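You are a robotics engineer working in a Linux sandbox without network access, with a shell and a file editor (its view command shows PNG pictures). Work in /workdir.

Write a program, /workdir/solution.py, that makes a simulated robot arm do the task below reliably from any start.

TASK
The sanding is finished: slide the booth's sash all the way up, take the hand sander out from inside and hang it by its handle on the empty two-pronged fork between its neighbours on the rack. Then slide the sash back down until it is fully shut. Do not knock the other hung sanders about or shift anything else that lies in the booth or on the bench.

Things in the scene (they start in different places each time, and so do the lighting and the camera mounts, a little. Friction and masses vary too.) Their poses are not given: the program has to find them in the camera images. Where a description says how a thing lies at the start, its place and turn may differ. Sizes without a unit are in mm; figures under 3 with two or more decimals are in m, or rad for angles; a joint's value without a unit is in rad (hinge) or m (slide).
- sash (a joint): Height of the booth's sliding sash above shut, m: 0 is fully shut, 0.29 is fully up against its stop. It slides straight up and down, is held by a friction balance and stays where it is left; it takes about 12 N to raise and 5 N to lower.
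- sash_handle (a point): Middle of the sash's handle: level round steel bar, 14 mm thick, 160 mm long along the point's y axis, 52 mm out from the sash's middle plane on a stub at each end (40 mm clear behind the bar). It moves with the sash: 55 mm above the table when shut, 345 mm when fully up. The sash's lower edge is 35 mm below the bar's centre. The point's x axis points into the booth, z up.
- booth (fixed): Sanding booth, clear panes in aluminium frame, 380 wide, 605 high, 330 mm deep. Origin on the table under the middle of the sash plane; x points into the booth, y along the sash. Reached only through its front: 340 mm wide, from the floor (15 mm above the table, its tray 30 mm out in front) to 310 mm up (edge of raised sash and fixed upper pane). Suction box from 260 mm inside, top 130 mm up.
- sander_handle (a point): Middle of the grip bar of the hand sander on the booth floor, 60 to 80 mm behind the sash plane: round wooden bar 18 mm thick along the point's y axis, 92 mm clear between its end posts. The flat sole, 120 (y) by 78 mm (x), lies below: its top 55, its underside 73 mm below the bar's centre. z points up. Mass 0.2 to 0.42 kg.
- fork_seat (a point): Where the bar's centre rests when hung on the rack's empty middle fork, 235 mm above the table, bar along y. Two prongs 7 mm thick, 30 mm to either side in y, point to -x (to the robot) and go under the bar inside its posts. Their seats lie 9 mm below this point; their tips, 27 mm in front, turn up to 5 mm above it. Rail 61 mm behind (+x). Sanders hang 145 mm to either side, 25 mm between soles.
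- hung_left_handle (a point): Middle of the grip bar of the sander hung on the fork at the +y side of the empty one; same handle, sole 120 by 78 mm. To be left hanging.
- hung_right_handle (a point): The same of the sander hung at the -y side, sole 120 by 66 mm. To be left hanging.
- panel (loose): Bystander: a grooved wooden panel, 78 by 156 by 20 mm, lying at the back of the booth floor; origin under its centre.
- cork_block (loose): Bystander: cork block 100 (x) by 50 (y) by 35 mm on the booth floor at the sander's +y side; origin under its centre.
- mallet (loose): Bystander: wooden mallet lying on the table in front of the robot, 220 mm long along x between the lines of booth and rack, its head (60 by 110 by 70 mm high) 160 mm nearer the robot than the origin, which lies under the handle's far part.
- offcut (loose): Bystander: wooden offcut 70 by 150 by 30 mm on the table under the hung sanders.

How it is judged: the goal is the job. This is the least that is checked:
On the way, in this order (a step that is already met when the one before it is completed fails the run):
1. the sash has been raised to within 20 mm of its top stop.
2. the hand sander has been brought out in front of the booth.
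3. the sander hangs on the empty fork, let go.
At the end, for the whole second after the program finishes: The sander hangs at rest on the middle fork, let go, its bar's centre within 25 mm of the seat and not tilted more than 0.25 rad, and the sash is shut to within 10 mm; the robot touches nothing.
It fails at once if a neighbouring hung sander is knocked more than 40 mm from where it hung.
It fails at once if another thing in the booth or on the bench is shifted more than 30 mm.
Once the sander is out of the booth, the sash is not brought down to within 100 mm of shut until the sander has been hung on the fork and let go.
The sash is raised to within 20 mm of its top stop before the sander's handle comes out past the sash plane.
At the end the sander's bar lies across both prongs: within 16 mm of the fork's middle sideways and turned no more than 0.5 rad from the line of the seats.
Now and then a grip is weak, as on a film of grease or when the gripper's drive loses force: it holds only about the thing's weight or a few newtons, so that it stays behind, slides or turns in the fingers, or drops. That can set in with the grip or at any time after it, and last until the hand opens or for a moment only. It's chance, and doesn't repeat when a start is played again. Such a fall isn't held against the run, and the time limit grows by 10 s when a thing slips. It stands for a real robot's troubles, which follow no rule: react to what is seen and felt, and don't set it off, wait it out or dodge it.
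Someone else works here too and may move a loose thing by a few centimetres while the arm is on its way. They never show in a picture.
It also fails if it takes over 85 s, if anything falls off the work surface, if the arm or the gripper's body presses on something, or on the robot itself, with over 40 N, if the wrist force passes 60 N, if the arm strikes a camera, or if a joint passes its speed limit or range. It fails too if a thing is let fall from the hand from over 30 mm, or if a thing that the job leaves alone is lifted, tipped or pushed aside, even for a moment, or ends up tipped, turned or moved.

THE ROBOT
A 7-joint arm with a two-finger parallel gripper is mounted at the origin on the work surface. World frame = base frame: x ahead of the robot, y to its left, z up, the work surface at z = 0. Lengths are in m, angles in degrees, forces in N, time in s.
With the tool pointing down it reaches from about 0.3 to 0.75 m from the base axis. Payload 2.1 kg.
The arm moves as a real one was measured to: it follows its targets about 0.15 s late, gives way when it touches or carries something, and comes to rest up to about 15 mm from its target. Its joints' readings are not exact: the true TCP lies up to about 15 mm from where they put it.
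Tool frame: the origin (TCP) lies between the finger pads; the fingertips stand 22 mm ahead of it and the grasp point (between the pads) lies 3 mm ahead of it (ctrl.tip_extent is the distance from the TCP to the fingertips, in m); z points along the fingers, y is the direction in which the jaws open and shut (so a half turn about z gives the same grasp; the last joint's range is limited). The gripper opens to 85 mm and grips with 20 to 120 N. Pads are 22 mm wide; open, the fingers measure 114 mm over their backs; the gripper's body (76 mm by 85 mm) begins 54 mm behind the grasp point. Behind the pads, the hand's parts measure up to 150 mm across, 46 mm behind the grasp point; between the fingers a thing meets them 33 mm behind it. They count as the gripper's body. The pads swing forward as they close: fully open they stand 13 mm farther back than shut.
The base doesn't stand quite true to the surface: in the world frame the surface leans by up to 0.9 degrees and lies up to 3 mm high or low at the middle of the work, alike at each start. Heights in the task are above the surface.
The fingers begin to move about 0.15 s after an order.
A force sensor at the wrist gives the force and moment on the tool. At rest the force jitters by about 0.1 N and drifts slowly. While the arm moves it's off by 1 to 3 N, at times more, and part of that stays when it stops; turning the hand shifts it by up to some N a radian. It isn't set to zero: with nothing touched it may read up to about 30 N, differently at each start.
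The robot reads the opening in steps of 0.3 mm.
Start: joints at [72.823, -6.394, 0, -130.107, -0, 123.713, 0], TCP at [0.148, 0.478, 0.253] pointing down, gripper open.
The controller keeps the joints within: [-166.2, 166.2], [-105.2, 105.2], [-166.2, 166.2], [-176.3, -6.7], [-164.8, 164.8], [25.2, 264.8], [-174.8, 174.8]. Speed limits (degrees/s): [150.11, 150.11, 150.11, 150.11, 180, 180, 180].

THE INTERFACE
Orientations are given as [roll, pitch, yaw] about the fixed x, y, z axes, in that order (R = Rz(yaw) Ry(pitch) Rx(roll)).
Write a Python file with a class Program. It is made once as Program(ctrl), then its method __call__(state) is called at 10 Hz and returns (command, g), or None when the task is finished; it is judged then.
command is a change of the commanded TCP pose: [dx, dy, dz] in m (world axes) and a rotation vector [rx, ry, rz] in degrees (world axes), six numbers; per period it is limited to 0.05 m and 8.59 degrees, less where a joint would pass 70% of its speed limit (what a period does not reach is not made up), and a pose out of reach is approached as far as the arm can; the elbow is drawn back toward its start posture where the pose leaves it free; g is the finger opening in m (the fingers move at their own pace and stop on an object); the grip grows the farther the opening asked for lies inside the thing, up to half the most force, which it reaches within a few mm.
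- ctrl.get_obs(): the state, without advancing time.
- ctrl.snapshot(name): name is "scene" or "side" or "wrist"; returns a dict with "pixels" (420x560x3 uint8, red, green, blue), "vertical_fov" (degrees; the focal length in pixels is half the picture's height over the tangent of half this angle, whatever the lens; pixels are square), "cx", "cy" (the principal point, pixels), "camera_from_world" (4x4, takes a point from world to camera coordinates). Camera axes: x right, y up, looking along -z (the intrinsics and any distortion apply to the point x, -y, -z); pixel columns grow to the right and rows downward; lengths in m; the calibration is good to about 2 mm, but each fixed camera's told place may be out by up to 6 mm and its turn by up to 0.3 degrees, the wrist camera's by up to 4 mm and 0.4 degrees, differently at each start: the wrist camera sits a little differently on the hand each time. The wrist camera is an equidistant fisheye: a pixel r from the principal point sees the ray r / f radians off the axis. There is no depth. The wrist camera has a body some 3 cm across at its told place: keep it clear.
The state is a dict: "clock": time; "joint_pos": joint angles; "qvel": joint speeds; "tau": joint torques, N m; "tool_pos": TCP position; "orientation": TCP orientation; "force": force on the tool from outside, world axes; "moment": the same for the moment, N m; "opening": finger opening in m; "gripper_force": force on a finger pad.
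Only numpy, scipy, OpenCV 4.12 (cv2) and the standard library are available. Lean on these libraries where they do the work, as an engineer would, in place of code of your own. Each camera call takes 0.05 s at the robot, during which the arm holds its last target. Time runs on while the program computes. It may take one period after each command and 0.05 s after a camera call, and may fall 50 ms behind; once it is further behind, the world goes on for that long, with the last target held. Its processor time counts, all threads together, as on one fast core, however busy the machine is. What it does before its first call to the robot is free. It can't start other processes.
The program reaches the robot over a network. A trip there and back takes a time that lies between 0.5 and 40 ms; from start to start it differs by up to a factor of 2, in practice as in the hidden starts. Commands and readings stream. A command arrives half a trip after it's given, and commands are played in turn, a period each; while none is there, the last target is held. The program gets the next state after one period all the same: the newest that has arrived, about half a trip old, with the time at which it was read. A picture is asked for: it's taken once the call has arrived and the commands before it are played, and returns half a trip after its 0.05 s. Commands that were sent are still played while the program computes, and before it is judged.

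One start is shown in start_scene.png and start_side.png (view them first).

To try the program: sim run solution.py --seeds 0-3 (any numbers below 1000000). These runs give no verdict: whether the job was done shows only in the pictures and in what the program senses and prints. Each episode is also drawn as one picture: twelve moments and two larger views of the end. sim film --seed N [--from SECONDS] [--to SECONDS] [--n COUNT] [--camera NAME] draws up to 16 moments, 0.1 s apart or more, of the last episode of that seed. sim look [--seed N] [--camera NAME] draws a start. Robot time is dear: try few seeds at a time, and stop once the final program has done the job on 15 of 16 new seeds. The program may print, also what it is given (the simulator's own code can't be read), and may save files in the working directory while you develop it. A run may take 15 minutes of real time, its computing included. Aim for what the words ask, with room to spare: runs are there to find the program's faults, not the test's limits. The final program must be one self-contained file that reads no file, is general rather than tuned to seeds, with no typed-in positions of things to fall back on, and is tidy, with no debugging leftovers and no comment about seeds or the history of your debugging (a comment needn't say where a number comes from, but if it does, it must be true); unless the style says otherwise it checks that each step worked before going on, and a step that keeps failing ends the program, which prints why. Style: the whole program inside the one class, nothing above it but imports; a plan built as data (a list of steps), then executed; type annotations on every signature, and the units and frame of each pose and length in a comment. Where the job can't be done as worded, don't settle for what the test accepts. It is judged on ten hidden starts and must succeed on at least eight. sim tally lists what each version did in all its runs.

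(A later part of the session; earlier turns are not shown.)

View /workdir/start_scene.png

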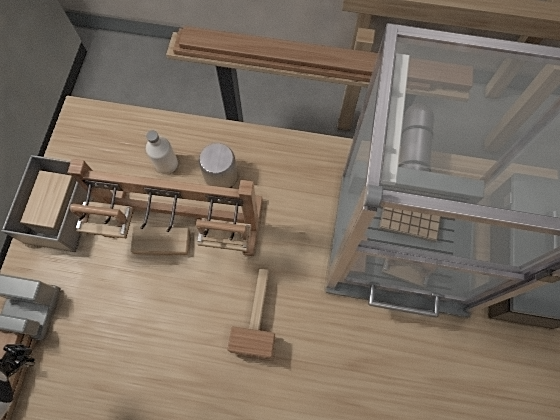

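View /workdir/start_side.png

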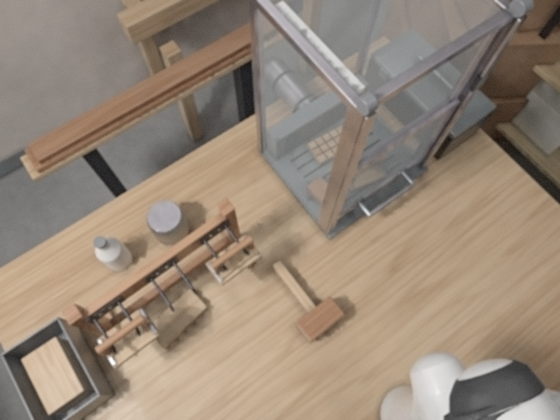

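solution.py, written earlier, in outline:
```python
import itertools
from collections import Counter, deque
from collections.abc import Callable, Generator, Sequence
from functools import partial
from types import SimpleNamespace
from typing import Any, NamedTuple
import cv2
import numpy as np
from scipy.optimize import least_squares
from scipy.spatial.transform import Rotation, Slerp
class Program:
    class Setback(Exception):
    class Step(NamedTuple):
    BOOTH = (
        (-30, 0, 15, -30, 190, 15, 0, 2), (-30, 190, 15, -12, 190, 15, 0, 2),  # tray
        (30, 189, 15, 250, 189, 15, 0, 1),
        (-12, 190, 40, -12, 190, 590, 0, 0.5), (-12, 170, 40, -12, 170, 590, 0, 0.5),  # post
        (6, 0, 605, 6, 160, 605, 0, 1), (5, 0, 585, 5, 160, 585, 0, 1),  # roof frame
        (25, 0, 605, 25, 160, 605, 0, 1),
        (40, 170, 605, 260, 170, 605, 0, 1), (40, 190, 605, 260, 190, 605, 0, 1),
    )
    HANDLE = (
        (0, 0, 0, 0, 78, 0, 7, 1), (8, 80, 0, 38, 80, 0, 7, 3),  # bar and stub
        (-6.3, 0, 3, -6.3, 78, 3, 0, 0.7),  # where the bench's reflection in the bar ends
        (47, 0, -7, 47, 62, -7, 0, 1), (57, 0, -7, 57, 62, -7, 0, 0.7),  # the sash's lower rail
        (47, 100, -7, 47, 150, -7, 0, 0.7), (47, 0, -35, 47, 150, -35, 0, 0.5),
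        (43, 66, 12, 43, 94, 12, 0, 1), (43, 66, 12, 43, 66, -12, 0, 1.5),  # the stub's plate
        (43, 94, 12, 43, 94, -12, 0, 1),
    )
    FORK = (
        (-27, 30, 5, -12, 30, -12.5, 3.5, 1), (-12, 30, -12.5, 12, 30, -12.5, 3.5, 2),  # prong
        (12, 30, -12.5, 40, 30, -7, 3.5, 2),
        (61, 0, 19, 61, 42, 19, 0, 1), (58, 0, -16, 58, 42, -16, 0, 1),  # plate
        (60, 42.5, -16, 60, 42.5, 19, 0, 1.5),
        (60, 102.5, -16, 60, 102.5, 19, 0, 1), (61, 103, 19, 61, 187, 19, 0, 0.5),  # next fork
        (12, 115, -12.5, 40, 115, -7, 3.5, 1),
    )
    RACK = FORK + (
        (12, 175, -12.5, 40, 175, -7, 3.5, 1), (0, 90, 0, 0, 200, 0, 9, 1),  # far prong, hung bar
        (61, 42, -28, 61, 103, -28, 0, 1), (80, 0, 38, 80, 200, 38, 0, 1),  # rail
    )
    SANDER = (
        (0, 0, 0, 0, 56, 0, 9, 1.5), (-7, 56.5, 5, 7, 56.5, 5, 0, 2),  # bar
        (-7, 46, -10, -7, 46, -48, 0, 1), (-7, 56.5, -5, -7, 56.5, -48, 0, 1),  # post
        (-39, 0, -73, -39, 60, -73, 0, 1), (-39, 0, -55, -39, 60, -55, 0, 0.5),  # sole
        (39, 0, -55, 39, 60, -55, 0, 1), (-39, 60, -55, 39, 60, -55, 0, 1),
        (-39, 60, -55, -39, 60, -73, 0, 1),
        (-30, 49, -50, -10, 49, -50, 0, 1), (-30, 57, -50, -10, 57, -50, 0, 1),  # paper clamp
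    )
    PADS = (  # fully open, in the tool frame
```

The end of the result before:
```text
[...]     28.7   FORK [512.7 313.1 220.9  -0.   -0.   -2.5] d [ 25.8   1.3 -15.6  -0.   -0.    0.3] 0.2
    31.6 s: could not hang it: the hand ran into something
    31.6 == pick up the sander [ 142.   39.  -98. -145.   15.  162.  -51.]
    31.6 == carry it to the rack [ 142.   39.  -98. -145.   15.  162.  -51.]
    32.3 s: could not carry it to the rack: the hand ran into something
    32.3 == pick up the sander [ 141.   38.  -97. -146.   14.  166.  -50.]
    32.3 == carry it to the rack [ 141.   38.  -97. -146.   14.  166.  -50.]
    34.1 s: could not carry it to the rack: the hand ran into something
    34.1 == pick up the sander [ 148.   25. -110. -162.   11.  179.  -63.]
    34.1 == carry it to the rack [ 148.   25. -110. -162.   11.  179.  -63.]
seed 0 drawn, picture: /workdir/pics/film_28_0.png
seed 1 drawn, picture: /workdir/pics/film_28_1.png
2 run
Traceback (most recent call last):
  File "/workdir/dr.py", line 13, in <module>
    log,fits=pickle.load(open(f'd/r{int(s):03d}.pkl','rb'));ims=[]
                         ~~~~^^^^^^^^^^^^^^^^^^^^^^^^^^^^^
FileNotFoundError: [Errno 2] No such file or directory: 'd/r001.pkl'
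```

View /workdir/f0.png

View /workdir/pics/film_28_1.png

```bash
cd /workdir; cat > lg.py <<'E'
import sys,pickle,numpy as np
from solution import Program as P
np.set_printoptions(precision=1,suppress=True,linewidth=220)
log,_=pickle.load(open(f'd/r{int(sys.argv[1]):03d}.pkl','rb'))
k=int(sys.argv[4]) if len(sys.argv)>4 else 1
for st,aim,r,cur,zero in log[::k]:
    if float(sys.argv[2])<=st['clock']<=float(sys.argv[3]) and r:
        h=P._pose(*st['tool_pos'],*st['orientation']);g=P._gap(aim,h)
        print(f"{st['clock']:.1f}",(st['tool_pos']*1e3).round(),'e',np.r_[g[:3]*1e3,g[3:]].round(),'c',(r[0][:3]*1e3),'F',st['force']-zero,f"o {st['opening']*1e3:.1f} {st['gripper_force']:.0f}",st['joint_pos'].round())
E
python3 lg.py 0 5 13.7;python3 lg.py 0 22.6 33 2
```

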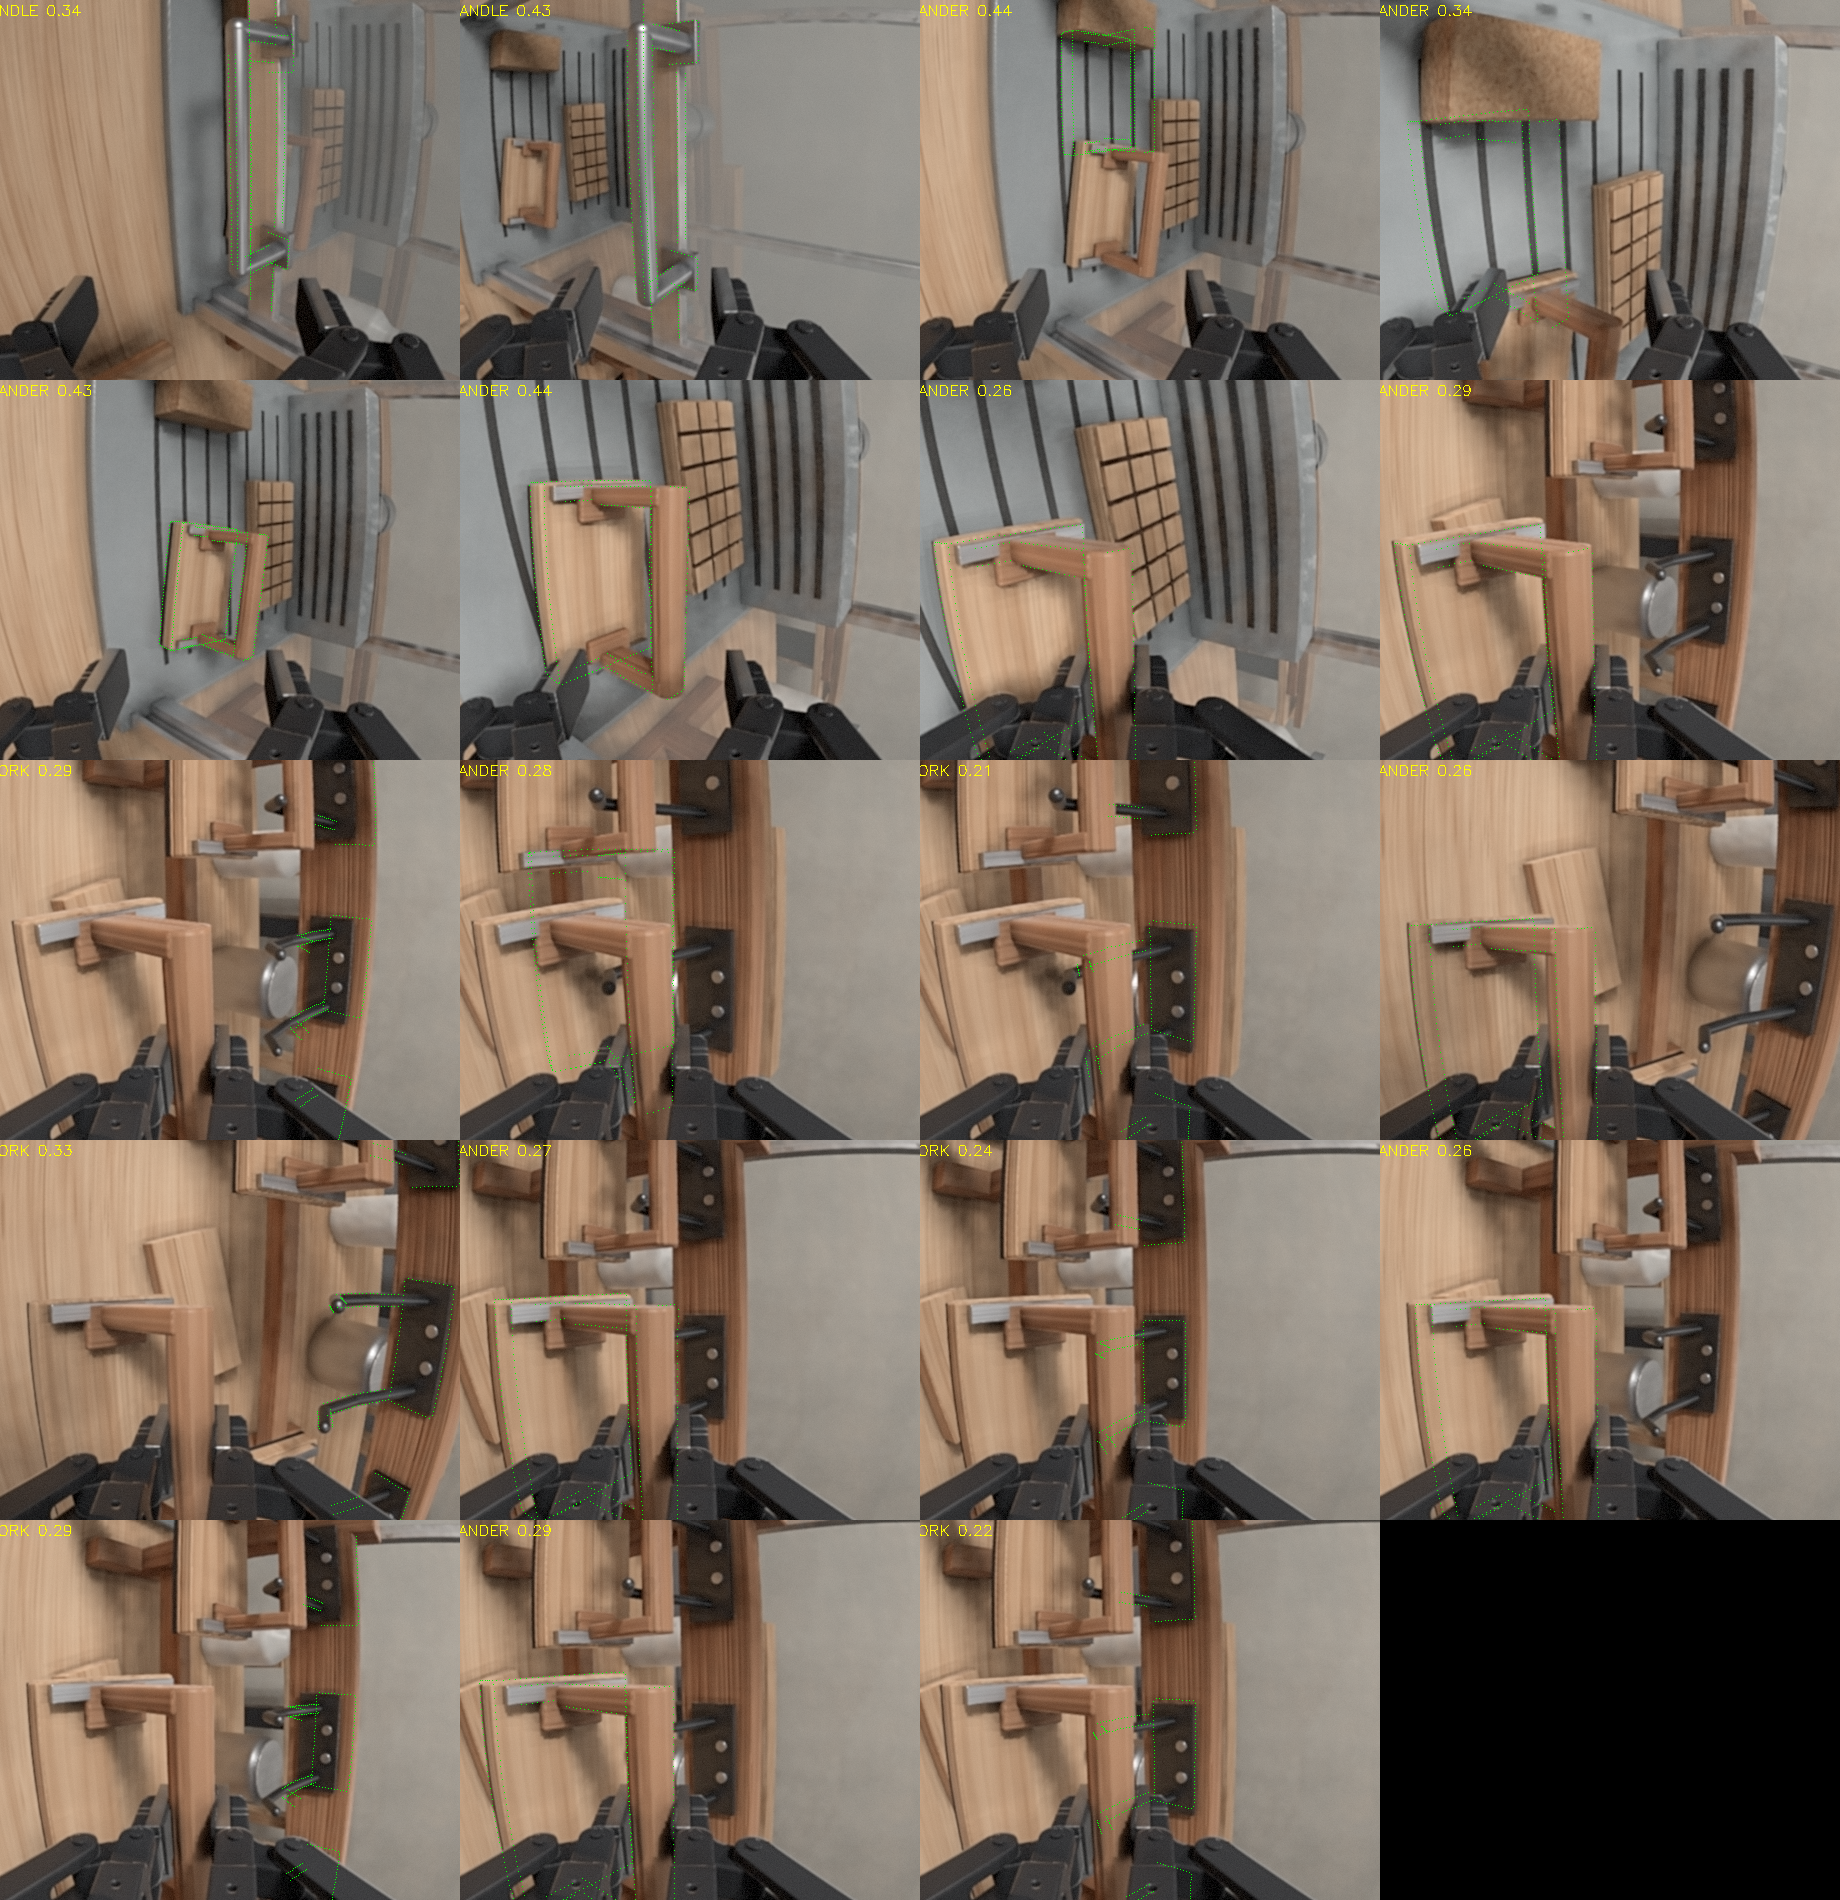

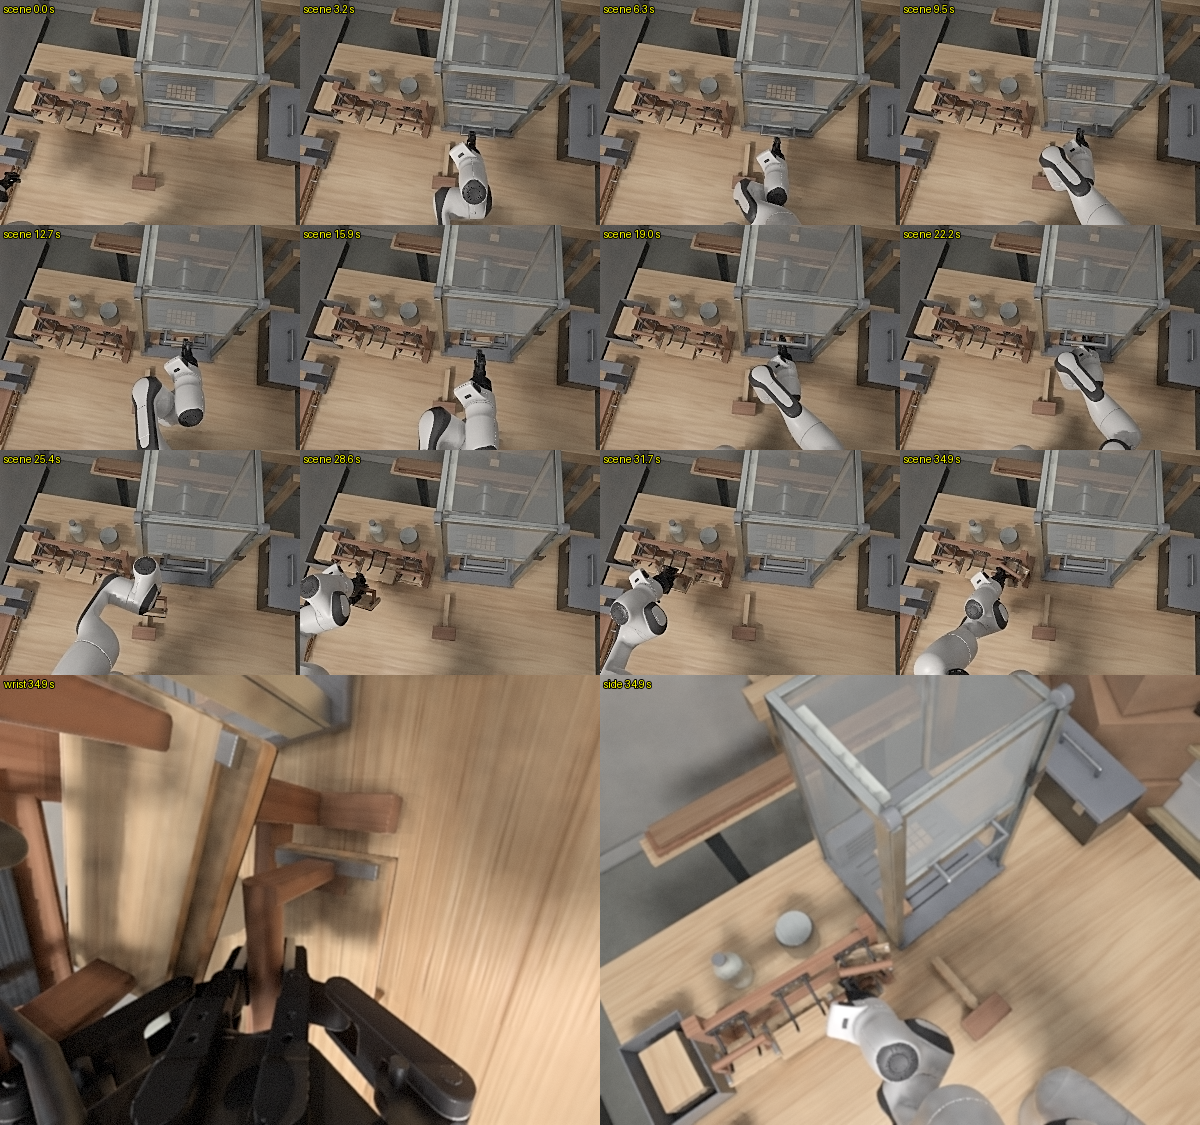

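```text
5.2 [440. 194. 187.] e [  7.  11. -12.   1.  -0.   1.] c [ 5.8  3.4 -5.5] F [-0.4 -0.2  0.1] o 85.1 0 [ -41.  -33.   70. -163.  -31.  187.  162.]
5.3 [440. 196. 185.] e [ 17.  11. -16.   1.  -1.   1.] c [ 9.7  2.9 -6.6] F [-0.4 -0.2 -0.5] o 80.7 0 [ -42.  -33.   71. -163.  -31.  187.  162.]
5.4 [441. 200. 180.] e [ 26.   8. -17.   1.  -1.   0.] c [11.5  1.9 -6.3] F [-1.4  0.4 -0.8] o 67.1 0 [ -44.  -33.   73. -163.  -31.  189.  162.]
5.5 [447. 204. 175.] e [ 31.   6. -18.   0.  -2.   0.] c [11.2  1.4 -6.2] F [-1.7 -0.5  0.7] o 52.5 0 [ -48.  -33.   77. -162.  -30.  191.  162.]
5.6 [457. 207. 170.] e [ 31.   5. -19.  -0.  -2.   1.] c [10.3  1.5 -6.6] F [-1.1  0.7  0.1] o 48.1 0 [ -53.  -34.   82. -160.  -29.  193.  162.]
5.7 [468. 208. 165.] e [ 29.   5. -20.  -1.  -2.   1.] c [ 9.7  1.8 -6.8] F [-0.  -0.9  0.5] o 48.1 0 [ -59.  -35.   87. -159.  -28.  195.  162.]
5.8 [479. 209. 159.] e [ 29.   6. -20.  -1.  -2.   1.] c [ 9.9  2.  -6.8] F [-0.2 -0.5  0.2] o 48.1 0 [ -64.  -36.   91. -157.  -26.  197.  162.]
5.9 [489. 211. 153.] e [ 29.   6. -20.  -1.  -2.   1.] c [10.2  1.7 -6.8] F [ 0.1 -0.4  0.4] o 48.1 0 [ -68.  -38.   95. -156.  -25.  199.  162.]
6.0 [498. 213. 147.] e [ 29.   3. -22.  -0.  -2.   1.] c [ 9.3 -0.3 -8.6] F [-0.6  0.4  0.2] o 48.1 0 [ -71.  -40.   98. -154.  -24.  200.  162.]
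6.1 [507. 214. 140.] e [ 28.   1. -24.  -0.  -1.   0.] c [ 8.9 -0.3 -8.3] F [-0.8  0.5  0. ] o 48.1 0 [ -74.  -42.  101. -153.  -23.  202.  162.]
6.2 [517. 215. 133.] e [ 24.   1. -22.   0.  -0.   0.] c [ 6.2  0.  -5.8] F [-0.7 -1.   0.4] o 48.1 0 [ -77.  -44.  104. -151.  -22.  203.  163.]
6.3 [526. 214. 125.] e [ 17.   2. -15.   1.   0.   0.] c [ 2.   0.7 -1.7] F [-1.3 -0.4  0.4] o 48.1 0 [ -80.  -46.  106. -150.  -22.  204.  163.]
6.4 [535. 212. 117.] e [ 8.  3. -7.  1.  0.  0.] c [-0.4  1.   0.5] F [-1.1  0.4 -1. ] o 48.1 0 [ -83.  -48.  108. -148.  -21.  205.  163.]
6.5 [542. 211. 111.] e [ 2.  4. -2.  1.  0.  0.] c [-0.8  1.   0.6] F [-0.7 -0.5 -1. ] o 48.1 0 [ -85.  -49.  110. -147.  -21.  206.  164.]
6.6 [545. 212. 109.] e [-1.  3.  0.  1.  1.  0.] c [-0.7  0.6  0.2] F [-0.1  0.2 -0.5] o 48.1 0 [ -85.  -50.  110. -146.  -21.  206.  164.]
6.7 [545. 214. 110.] e [-2.  2. -0.  1.  1. -0.] c [0. 0. 0.] F [-0.3  0.1 -0. ] o 48.1 0 [ -86.  -50.  110. -146.  -21.  207.  164.]
6.8 [545. 214. 110.] e [-2.  1. -0.  1.  1. -0.] c [0. 0. 0.] F [-0.4  0.2 -0.4] o 48.1 0 [ -86.  -50.  110. -146.  -21.  207.  164.]
6.9 [545. 215. 110.] e [-2.  1. -1.  1.  1. -0.] c [0. 0. 0.] F [-0.5  0.2 -0.3] o 43.4 0 [ -86.  -50.  110. -146.  -21.  207.  164.]
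7.0 [545. 215. 110.] e [-2.  1. -0.  1.  1. -0.] c [0. 0. 0.] F [-0.5  0.2 -0.4] o 28.5 0 [ -86.  -50.  110. -146.  -21.  207.  164.]
7.1 [545. 215. 110.] e [-2.  1. -0.  1.  1. -0.] c [0. 0. 0.] F [-8.8  0.5 -7.1] o 13.6 6 [ -86.  -50.  110. -146.  -21.  207.  164.]
7.2 [544. 215. 109.] e [-1.  0.  1.  1.  1. -0.] c [0. 0. 0.] F [-3.2 -1.   0.1] o 10.2 53 [ -86.  -50.  110. -146.  -21.  207.  164.]
7.3 [544. 215. 109.] e [-1.  0.  1.  1.  1. -0.] c [0. 0. 4.] F [-3.4 -1.3  0.7] o 10.2 53 [ -86.  -50.  110. -146.  -21.  207.  164.]
7.4 [544. 215. 109.] e [-1.  0.  1.  1.  1. -0.] c [0. 0. 8.] F [-3.4 -1.2  0.3] o 10.2 53 [ -86.  -50.  110. -146.  -21.  207.  164.]
7.5 [544. 215. 109.] e [-1.  0.  1.  1.  1. -0.] c [ 0.  0. 12.] F [-2.2 -1.2 -1.3] o 10.2 53 [ -86.  -50.  110. -146.  -21.  207.  164.]
7.6 [544. 215. 109.] e [-1.  0.  1.  0.  1. -0.] c [ 0.  0. 16.] F [  2.1  -0.8 -11.7] o 10.2 55 [ -86.  -50.  110. -146.  -21.  207.  164.]
7.7 [544. 215. 111.] e [-1.  0. -1.  0.  1. -0.] c [ 0.  0. 16.] F [ -3.2  -1.6 -14.5] o 10.2 55 [ -85.  -49.  110. -146.  -21.  207.  164.]
7.8 [545. 215. 120.] e [ -1.   0. -10.   0.   1.   0.] c [-0.2  0.  16. ] F [ -4.8  -2.1 -15.6] o 10.2 55 [ -84.  -49.  109. -147.  -22.  207.  164.]
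7.9 [545. 215. 136.] e [ -2.   0. -26.   0.   2.   0.] c [-0.3  0.  16. ] F [ -5.4  -1.8 -14.5] o 10.2 55 [ -82.  -47.  106. -147.  -22.  205.  164.]
8.0 [545. 215. 154.] e [ -2.   1. -44.   0.   3.   1.] c [-0. -0. 16.] F [ -4.2  -4.2 -15.3] o 10.2 55 [ -79.  -45.  103. -148.  -23.  204.  163.]
8.1 [545. 215. 172.] e [ -2.   1. -62.   0.   3.   1.] c [ 0.  0. 16.] F [ -2.6  -2.8 -14.3] o 10.2 56 [ -77.  -43.  100. -149.  -23.  202.  162.]
8.2 [546. 215. 189.] e [ -2.   1. -79.  -0.   4.   1.] c [ 0.  0. 16.] F [ -1.7  -2.1 -14.3] o 10.2 56 [ -74.  -42.   97. -149.  -23.  200.  160.]
8.3 [546. 215. 205.] e [ -3.   1. -96.  -0.   4.   1.] c [ 0.  0. 16.] F [  0.4  -2.9 -14.5] o 10.2 57 [ -71.  -40.   94. -149.  -23.  199.  159.]
8.4 [546. 215. 222.] e [  -3.    1. -112.   -0.    5.    1.] c [ 0.  0. 16.] F [  0.8  -2.6 -14.2] o 9.8 59 [ -68.  -39.   91. -150.  -23.  198.  158.]
8.5 [547. 215. 238.] e [  -3.    1. -128.   -0.    6.    1.] c [ 0.  0. 16.] F [  1.2  -1.5 -14.7] o 9.8 59 [ -65.  -38.   87. -150.  -23.  196.  157.]
8.6 [547. 214. 254.] e [  -4.    1. -144.   -0.    7.    1.] c [ 0.   0.  15.2] F [  3.4  -3.1 -15.1] o 9.8 57 [ -62.  -37.   84. -150.  -23.  195.  155.]
8.7 [547. 214. 270.] e [  -4.    1. -160.   -0.    7.    1.] c [ 0.7  0.  10.6] F [  7.4  -1.1 -13.7] o 9.8 58 [ -59.  -36.   81. -150.  -23.  193.  154.]
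8.8 [547. 214. 286.] e [  -4.    1. -176.   -0.    8.    1.] c [0.9 0.  7.2] F [  8.5   0.1 -14.9] o 9.8 57 [ -56.  -36.   77. -150.  -23.  192.  153.]
8.9 [548. 214. 299.] e [  -4.    1. -189.   -1.    9.    1.] c [0.9 0.  5.2] F [  8.5  -0.4 -12.5] o 9.8 57 [ -54.  -35.   74. -150.  -23.  191.  152.]
9.0 [548. 214. 307.] e [  -5.    1. -197.   -1.    9.    0.] c [0.8 0.  4.3] F [  8.   -0.5 -12.4] o 9.8 57 [ -52.  -35.   73. -150.  -23.  191.  151.]
9.1 [548. 214. 312.] e [  -5.    1. -202.   -1.    9.    0.] c [0.6 0.  3.9] F [  6.9  -0.8 -12.5] o 9.8 56 [ -51.  -34.   71. -150.  -23.  190.  151.]
9.2 [548. 214. 315.] e [  -5.    1. -206.   -1.    9.    0.] c [0.4 0.  3.4] F [  5.8  -1.  -13. ] o 9.8 56 [ -51.  -34.   71. -149.  -23.  190.  150.]
9.3 [548. 214. 318.] e [  -5.    1. -209.   -1.    9.    0.] c [0.2 0.  2.8] F [  5.2  -0.7 -13. ] o 9.8 56 [ -50.  -34.   70. -149.  -23.  190.  150.]
9.4 [548. 214. 322.] e [  -5.    1. -212.   -1.    9.    0.] c [0.1 0.  2.5] F [  4.5  -1.  -12.6] o 9.8 56 [ -49.  -34.   69. -149.  -23.  189.  150.]
9.5 [548. 214. 324.] e [  -5.    1. -215.   -1.    9.    0.] c [0.  0.  2.5] F [  4.   -0.9 -12.9] o 9.8 56 [ -49.  -34.   69. -149.  -23.  189.  149.]
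9.6 [548. 214. 327.] e [  -5.    1. -217.   -1.    9.    0.] c [0.1 0.  2.5] F [  4.4  -1.  -12.4] o 9.8 56 [ -48.  -34.   68. -149.  -23.  188.  149.]
9.7 [548. 214. 329.] e [  -5.    1. -219.   -1.    9.    0.] c [0.  0.  2.5] F [  3.5  -1.2 -12.9] o 9.8 56 [ -48.  -34.   68. -149.  -22.  188.  149.]
9.8 [548. 214. 331.] e [  -5.    1. -222.   -1.   10.    0.] c [0.  0.  2.5] F [  3.9  -1.  -12.8] o 9.8 56 [ -47.  -33.   67. -149.  -22.  188.  148.]
9.9 [548. 214. 333.] e [  -5.    1. -224.   -1.   10.    0.] c [0.  0.  2.5] F [  3.5  -0.8 -12.7] o 9.8 56 [ -47.  -33.   67. -149.  -22.  188.  148.]
10.0 [548. 214. 336.] e [  -5.    1. -226.   -1.   10.    0.] c [0.  0.  2.5] F [  3.1  -0.8 -13.1] o 9.8 56 [ -46.  -33.   66. -149.  -22.  187.  148.]
10.1 [548. 214. 337.] e [  -5.    1. -228.   -1.   10.    0.] c [0.5 0.  2.5] F [  6.3  -0.1 -16.2] o 9.8 59 [ -46.  -33.   66. -149.  -22.  187.  147.]
10.2 [548. 214. 337.] e [  -5.    1. -228.   -0.    9.    0.] c [0.9 0.  2.5] F [  8.3   0.3 -17.9] o 9.8 60 [ -46.  -33.   66. -149.  -22.  187.  147.]
10.3 [548. 214. 337.] e [  -5.    1. -228.   -0.    9.    0.] c [0.9 0.  2.5] F [  8.7   0.2 -19.5] o 9.8 60 [ -45.  -33.   66. -149.  -21.  187.  147.]
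10.4 [549. 214. 337.] e [  -5.    1. -228.   -0.    9.    0.] c [0.8 0.  2.5] F [  8.1   0.6 -20.7] o 9.8 60 [ -45.  -33.   65. -149.  -21.  186.  147.]
10.5 [549. 214. 338.] e [  -5.    1. -228.   -0.    9.    0.] c [0.7 0.  2.5] F [  7.5   0.6 -22.3] o 9.8 60 [ -45.  -32.   65. -148.  -21.  186.  146.]
10.6 [549. 214. 338.] e [  -5.    1. -228.   -0.    9.    0.] c [0.6 0.  2.5] F [  7.2   0.5 -23.5] o 9.8 60 [ -44.  -32.   65. -148.  -21.  185.  146.]
10.7 [549. 214. 338.] e [  -5.    1. -228.   -1.    8.    0.] c [0.6 0.  2.5] F [  7.    0.6 -24.6] o 9.8 61 [ -44.  -32.   64. -148.  -21.  185.  146.]
10.8 [549. 214. 338.] e [  -5.    2. -228.   -1.    8.    0.] c [ 1.   0.1 -4. ] F [  6.8   0.7 -26.5] o 9.8 61 [ -44.  -31.   64. -148.  -21.  185.  145.]
10.9 [549. 214. 338.] e [  -5.    2. -228.   -1.    8.    0.] c [ 1.   0.1 -4.1] F [  6.5   0.7 -27.1] o 9.8 61 [ -43.  -31.   64. -148.  -21.  184.  145.]
11.0 [549. 214. 337.] e [  -5.    2. -228.   -1.    8.    0.] c [-0.1 -0.1 -3.3] F [ -0.4  -0.7 -22.1] o 9.8 60 [ -43.  -31.   64. -148.  -21.  184.  145.]
11.1 [549. 214. 337.] e [  -5.    2. -228.   -1.    8.    0.] c [-0.1 -0.2 -3.3] F [ -0.9  -1.1 -21.7] o 9.8 60 [ -43.  -31.   64. -148.  -21.  184.  145.]
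11.2 [549. 214. 337.] e [  -5.    2. -228.   -1.    8.    0.] c [-0.8 -0.4 -2.7] F [ -5.1  -2.5 -18.2] o 9.8 59 [ -43.  -31.   64. -148.  -21.  184.  145.]
11.3 [549. 214. 337.] e [  -5.    2. -228.   -1.    8.    0.] c [-1.4 -0.6 -2.1] F [ -9.5  -3.9 -13.8] o 9.8 59 [ -43.  -31.   64. -148.  -21.  184.  145.]
11.4 [549. 214. 337.] e [  -5.    2. -228.   -1.    8.    0.] c [-1.3 -0.6 -1.8] F [ -8.8  -3.7 -12.2] o 9.8 58 [ -43.  -31.   64. -148.  -21.  184.  145.]
11.5 [549. 214. 337.] e [  -5.    2. -228.   -0.    8.    0.] c [-0.9 -0.4 -1.8] F [ -5.7  -2.6 -11.9] o 9.8 58 [ -44.  -31.   64. -148.  -21.  184.  145.]
11.6 [548. 214. 337.] e [  -5.    2. -228.   -0.    8.    1.] c [-0.5 -0.3 -1.7] F [ -3.5  -1.9 -11.3] o 9.8 58 [ -44.  -31.   64. -148.  -20.  184.  145.]
11.7 [548. 214. 337.] e [  -5.    2. -228.   -0.    8.    1.] c [-0.4 -0.3 -1.6] F [ -2.6  -1.7 -10.4] o 9.8 58 [ -44.  -32.   65. -148.  -20.  184.  145.]
11.8 [548. 214. 337.] e [  -5.    2. -228.   -0.    8.    1.] c [-0.4 -0.3 -1.4] F [-2.6 -1.7 -9.4] o 9.8 58 [ -44.  -32.   65. -148.  -20.  185.  145.]
11.9 [548. 214. 337.] e [  -5.    2. -228.   -0.    8.    1.] c [-0.3 -0.2 -1.2] F [-2.2 -1.6 -8.2] o 9.8 58 [ -44.  -32.   65. -148.  -20.  185.  145.]
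12.0 [548. 214. 337.] e [  -5.    2. -228.   -0.    9.    0.] c [-0.3 -0.2 -1.2] F [-2.2 -1.6 -7.8] o 9.8 58 [ -45.  -32.   65. -148.  -20.  185.  145.]
12.1 [548. 214. 337.] e [  -5.    2. -228.   -0.    9.    0.] c [-0.3 -0.2 -1. ] F [-1.9 -1.4 -6.9] o 9.8 58 [ -45.  -32.   65. -148.  -19.  186.  145.]
12.2 [548. 214. 337.] e [  -5.    2. -228.   -0.    9.    0.] c [-0.3 -0.2 -0.9] F [-2.  -1.2 -6.2] o 9.8 58 [ -45.  -33.   66. -149.  -19.  186.  145.]
12.3 [548. 214. 337.] e [0. 0. 0. 0. 0. 0.] c [0. 0. 0.] F [-1.8 -1.  -5.7] o 9.8 58 [ -45.  -33.   66. -149.  -19.  186.  145.]
12.4 [548. 214. 337.] e [-0. -0.  0. -0.  0.  0.] c [0. 0. 0.] F [-1.9 -0.9 -5.2] o 9.8 58 [ -45.  -33.   66. -149.  -19.  186.  145.]
12.5 [549. 214. 338.] e [-0. -0. -1. -0.  0. -0.] c [0. 0. 0.] F [-0.2  0.8 -1.9] o 14.2 0 [ -45.  -33.   66. -149.  -19.  186.  145.]
12.6 [550. 216. 342.] e [-1. -2. -5. -1.  1. -0.] c [0. 0. 0.] F [-0.6  0.4  0.3] o 29.2 0 [ -45.  -33.   66. -149.  -18.  187.  145.]
12.7 [550. 216. 344.] e [-5.  0.  3. -0. -0.  0.] c [-4.6  0.1  2.9] F [-0.6  0.1 -0.4] o 44.1 0 [ -45.  -33.   66. -149.  -18.  187.  145.]
12.8 [550. 216. 345.] e [-14.   1.   8.   0.   0.   0.] c [-9.3  0.3  5.6] F [-0.3  0.2 -0.5] o 48.1 0 [ -45.  -34.   66. -149.  -18.  187.  145.]
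12.9 [550. 216. 345.] e [-27.   1.  16.   0.   0.   0.] c [-14.7   0.5   8.8] F [-0.  -0.3 -1. ] o 48.1 0 [ -45.  -34.   66. -149.  -18.  187.  145.]
13.0 [548. 218. 350.] e [-40.  -5.  21.  -0.   1.  -0.] c [-16.3  -4.4   9.6] F [ 1.2 -0.8 -1.4] o 48.1 0 [ -44.  -34.   65. -149.  -18.  187.  145.]
13.1 [541. 221. 359.] e [-46. -15.  22.  -1.   1.  -1.] c [-15.5  -8.5   8.6] F [-0.1  1.  -0.2] o 48.1 0 [ -41.  -34.   62. -150.  -18.  187.  144.]
13.2 [527. 221. 368.] e [-45. -22.  22.  -1.   1.  -1.] c [-14.3  -8.5   8.1] F [-0.2  0.4  0.1] o 48.1 0 [ -35.  -35.   57. -151.  -18.  186.  143.]
13.3 [512. 217. 378.] e [-39. -22.  19.  -1.   1.  -1.] c [-9.6 -5.8  5.3] F [ 0.1  0.2 -0.4] o 48.1 0 [ -29.  -37.   52. -153.  -17.  183.  142.]
13.4 [497. 208. 388.] e [-27. -15.  12.  -1.   1.  -1.] c [-3.3 -1.5  1. ] F [0.2 1.  0.2] o 48.1 0 [ -23.  -39.   47. -155.  -17.  180.  141.]
13.5 [483. 200. 396.] e [-14.  -6.   4.  -0.   1.  -0.] c [ 0.4  0.8 -1.4] F [-1.4  1.   0.3] o 48.1 0 [ -18.  -41.   42. -157.  -17.  177.  139.]
13.6 [473. 195. 400.] e [-3. -1. -1.  0.  1.  0.] c [0. 0. 0.] F [-1.3  0.2 -0.4] o 48.1 0 [ -15.  -43.   40. -158.  -17.  176.  139.]
22.8 [606. 151. 120.] e [ 6.  4. -0.  1.  0. -1.] c [ 4.3  3.1 -1.7] F [-0.1 -0.  -0.2] o 60.0 0 [ -95.  -50.  113. -140.  -15.  201.  161.]
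23.0 [609. 154. 122.] e [ 18.  11. -10.   1.   0.  -1.] c [ 7.7  4.8 -4.9] F [-1.1 -0.6  0.3] o 60.0 0 [ -95.  -50.  113. -139.  -15.  200.  161.]
23.2 [618. 164. 118.] e [ 23.  -3. -19.   0.   0.  -1.] c [ 8.1 -3.2 -7.1] F [-1.4  0.7  0.5] o 60.0 0 [ -97.  -50.  114. -137.  -15.  198.  162.]
23.4 [633. 163. 106.] e [ 19.  -5. -16.   0.  -0.   0.] c [ 4.4 -0.7 -3.6] F [-0.3  0.6  0.5] o 60.0 0 [-100.  -52.  117. -133.  -15.  197.  163.]
23.6 [648. 151.  92.] e [ 5.  7. -2.  1. -1.  1.] c [-0.5  2.6  0.9] F [ 0.8 -0.4 -0.3] o 60.0 0 [-104.  -54.  119. -130.  -15.  197.  163.]
23.8 [654. 155.  88.] e [-1.  3.  2.  1. -0.  1.] c [-0.4 -0.   0.5] F [ 0.4  0.5 -0.4] o 60.0 0 [-105.  -55.  120. -129.  -15.  197.  164.]
24.0 [654. 159.  88.] e [-2. -0.  1.  0. -0.  0.] c [-0.5 -0.3  0.2] F [-0.4 -0.2 -0.2] o 60.0 0 [-105.  -55.  120. -128.  -15.  197.  164.]
24.2 [654. 160.  89.] e [-2. -2.  1.  0. -0.  0.] c [-0.5 -0.4  0.2] F [ 0.  -0.  -0.1] o 60.0 0 [-105.  -55.  120. -128.  -15.  197.  164.]
24.4 [654. 160.  89.] e [-2. -2.  1.  0.  0.  0.] c [-0.4 -0.4  0.2] F [-0.  -0.2  0. ] o 60.0 0 [-105.  -55.  120. -129.  -15.  198.  164.]
24.6 [653. 159.  88.] e [-1. -1.  2.  0.  0.  0.] c [-0.1 -0.2  0.4] F [-0.1  0.2  0.1] o 60.0 0 [-105.  -55.  120. -129.  -15.  198.  164.]
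24.8 [653. 159.  88.] e [-1. -1.  2.  0.  0.  0.] c [0. 0. 0.] F [-0.3  0.5  0. ] o 60.0 0 [-105.  -55.  120. -129.  -15.  198.  164.]
25.0 [653. 159.  89.] e [-1. -1.  1.  0.  0.  0.] c [0. 0. 0.] F [-0.3  0.2 -0.1] o 40.7 0 [-105.  -55.  120. -129.  -15.  198.  164.]
25.2 [654. 157.  91.] e [-2.  1. -1. -0.  0.  0.] c [0. 0. 0.] F [ 0.8 -0.5 -2. ] o 16.3 58 [-105.  -55.  120. -129.  -15.  198.  164.]
25.4 [654. 157.  90.] e [-2.  1.  7. -0.  0.  0.] c [-0.4  0.3  4.7] F [ 0.7  0.2 -1.4] o 16.3 59 [-105.  -55.  120. -129.  -15.  198.  164.]
25.6 [654. 157.  91.] e [-2.  1. 18. -0.  0.  0.] c [-0.4  0.2  6.1] F [-0.2 -0.6 -3.3] o 16.3 59 [-105.  -55.  120. -129.  -15.  198.  164.]
25.8 [656. 160.  99.] e [-4. -2. 10. -1.  1. -0.] c [-1.2 -0.7  0.7] F [-0.5 -0.  -4.1] o 16.3 59 [-105.  -54.  119. -129.  -15.  198.  164.]
26.0 [655. 161. 110.] e [-3. -3.  0. -1.  1. -0.] c [0. 0. 0.] F [-0.2  0.2 -2.7] o 16.3 58 [-104.  -53.  118. -130.  -16.  198.  164.]
26.4 [651. 160. 109.] e [-18.   1.   4.  -1.  -0.   2.] c [-12.7   1.4   2.2] F [ 0.2 -0.1 -3.3] o 16.3 58 [-104.  -52.  118. -130.  -17.  198.  164.]
26.6 [643. 159. 108.] e [-51.   7.  10.  -0.  -2.   6.] c [-22.4   3.4   3.8] F [ 1.1 -0.2 -3.2] o 16.3 58 [-103.  -52.  117. -132.  -17.  198.  164.]
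26.8 [607. 165. 112.] e [-59.   7.  11.   0.  -3.   8.] c [-20.5   2.2   3.6] F [-0.7  0.5 -3.6] o 16.3 58 [ -97.  -52.  114. -139.  -17.  204.  164.]
27.0 [557. 171. 117.] e [-46.   4.  30.  -0.  -2.   2.] c [-15.3   1.1  13.3] F [-1.6 -0.4 -3.9] o 16.3 58 [ -90.  -52.  110. -148.  -17.  213.  162.]
27.2 [526. 171. 137.] e [-49.   3.  33.   0.  -0.   0.] c [-16.5  -1.3  10.2] F [-0.3 -0.9 -3. ] o 16.3 58 [ -82.  -52.  105. -155.  -17.  216.  161.]
27.4 [499. 181. 173.] e [-24. -48.  13.   0.   3.  -0.] c [ -2.4 -23.7   3.8] F [-0.1  2.1 -3.2] o 16.3 58 [ -71.  -50.   97. -161.  -16.  216.  160.]
27.6 [477. 145. 188.] e [ -5. -53.  14.   2.   3.   2.] c [ -0.7 -17.1   6.7] F [-1.1  2.6 -2.8] o 16.3 58 [ -66.  -47.   89. -167.  -18.  215.  156.]
27.8 [475.  88. 197.] e [ -5. -37.  21.   3.   1.   4.] c [ -1.9 -14.5   7.9] F [ 0.5  0.1 -3.3] o 16.3 58 [ -69.  -41.   81. -169.  -25.  216.  150.]
28.0 [474.  59. 212.] e [ -7. -49.  21.   1.   1.   3.] c [ -1.9 -19.8   7.3] F [ 0.9  0.8 -3. ] o 16.3 58 [ -70.  -34.   72. -169.  -35.  218.  145.]
28.2 [466.  26. 224.] e [  4. -59.  13.  -1.  -1.   1.] c [  3.1 -21.8   1.5] F [-0.2  0.1 -3.1] o 16.3 58 [ -70.  -29.   60. -169.  -47.  219.  142.]
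28.4 [464. -15. 230.] e [ 10. -62.   8.  -1.  -2.   0.] c [  2.8 -21.7   1.8] F [ 0.4  0.1 -2.9] o 16.3 58 [ -74.  -24.   54. -168.  -54.  219.  138.]
28.6 [468. -58. 233.] e [  9. -64.   6.   0.  -2.   0.] c [  2.3 -22.1   1.2] F [ 0.2 -0.  -4.7] o 16.3 58 [ -79.  -18.   51. -166.  -56.  220.  131.]
28.8 [ 473. -100.  240.] e [  7. -65.  -1.   0.  -1.  -0.] c [  2.1 -22.4  -0.6] F [-0.  -0.5 -3. ] o 16.3 58 [ -81.  -11.   46. -162.  -61.  220.  127.]
29.0 [ 476. -143.  244.] e [  7. -66.  -4.  -1.  -0.  -1.] c [  2.2 -22.6  -0.9] F [ 1.4  0.4 -2.5] o 16.3 58 [ -81.   -4.   40. -158.  -66.  220.  124.]
29.2 [ 480. -186.  242.] e [  5. -49.  -1.  -1.  -0.  -1.] c [ 1.1 -9.6  0.3] F [ 0.3 -1.1 -3. ] o 16.3 58 [ -81.    3.   34. -152.  -73.  219.  124.]
29.4 [ 485. -222.  238.] e [  1. -13.   3.  -0.   1.  -2.] c [-0.3  0.2  0.9] F [-0.1 -1.1 -3.2] o 16.3 58 [ -81.    9.   31. -146.  -78.  218.  124.]
29.6 [ 489. -227.  235.] e [-4. -8.  6. -1.  1. -2.] c [-1.2 -2.7  1.6] F [-0. -0. -4.] o 16.3 58 [ -80.   11.   30. -144.  -79.  218.  124.]
29.8 [ 491. -223.  236.] e [ -6. -12.   5.  -1.   1.  -2.] c [-1.5 -2.9  1.1] F [ 0.6  1.3 -3.6] o 16.3 58 [ -79.   10.   29. -144.  -79.  218.  125.]
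30.0 [ 488. -231.  239.] e [-3. -4.  2. -1.  1. -1.] c [0. 0. 0.] F [ 0.5  0.7 -4. ] o 16.3 58 [ -78.    9.   27. -144.  -79.  218.  126.]
30.2 [ 487. -235.  241.] e [-1. -0. -0. -0.  0. -0.] c [0. 0. 0.] F [ 0.4  0.  -3.2] o 16.3 58 [ -77.    9.   26. -144.  -79.  218.  126.]
30.4 [ 487. -234.  241.] e [-2. -1. -0. -0.  0. -0.] c [0. 0. 0.] F [ 0.8  0.3 -3.6] o 16.3 58 [ -75.    8.   25. -144.  -79.  218.  126.]
30.8 [ 487. -234.  240.] e [ 9. -0.  5. -0. -0. -1.] c [6.4 0.3 3.1] F [ 0.7  0.2 -3.2] o 16.3 58 [ -74.    8.   23. -144.  -79.  218.  126.]
31.0 [ 490. -233.  242.] e [27. -0. 12. -0. -1. -1.] c [11.8  0.2  4.9] F [-0.7 -0.2 -4.1] o 16.3 58 [ -73.    8.   23. -144.  -79.  218.  127.]
31.2 [ 507. -231.  250.] e [32. -0. 12.  0. -1. -1.] c [10.9  0.1  4.2] F [ 0.6  0.9 -3.8] o 16.3 58 [ -71.    8.   23. -141.  -79.  216.  130.]
31.4 [ 529. -231.  263.] e [26. -0.  7.  1. -1. -1.] c [6.6 0.1 1.5] F [ 0.3 -0.8 -2.5] o 16.3 58 [ -68.    8.   23. -138.  -79.  214.  133.]
31.6 [ 546. -231.  271.] e [11.  0. -1.  1. -1.  0.] c [ 0.5 -0.  -1. ] F [-0.   0.8 -3.2] o 16.3 59 [ -66.    8.   23. -136.  -79.  212.  135.]
31.8 [ 552. -232.  268.] e [ 5.  1.  2.  0. -1.  0.] c [1.  0.4 0.9] F [ 0.7  0.8 -3.4] o 16.3 58 [ -65.   10.   22. -135.  -78.  212.  135.]
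32.0 [ 553. -234.  265.] e [ 4.  3.  5.  0. -1.  1.] c [0.7 0.9 1.3] F [ 0.2  0.1 -3.4] o 16.3 59 [ -65.   10.   22. -135.  -78.  212.  135.]
32.2 [ 557. -233.  267.] e [ 0.  2.  3.  0. -1.  0.] c [-0.2  0.3  0.4] F [ 0.3  0.2 -3.5] o 16.3 58 [ -64.   10.   21. -134.  -78.  212.  135.]
32.4 [ 558. -232.  268.] e [-1.  1.  2.  0. -0.  0.] c [-0.2  0.3  0.6] F [ 0.3  0.1 -3.3] o 16.3 58 [ -63.   10.   21. -134.  -78.  212.  135.]
32.6 [ 557. -233.  268.] e [-0.  2.  3.  0. -0.  0.] c [-0.   0.6  0.6] F [ 0.5 -0.4 -3.4] o 16.3 58 [ -63.   10.   20. -134.  -78.  212.  135.]
32.8 [ 558. -232.  269.] e [-0.  1.  2.  0. -0.  0.] c [-0.1  0.2  0.2] F [ 0.2 -0.  -3.3] o 16.3 58 [ -63.   10.   20. -134.  -78.  212.  135.]
```

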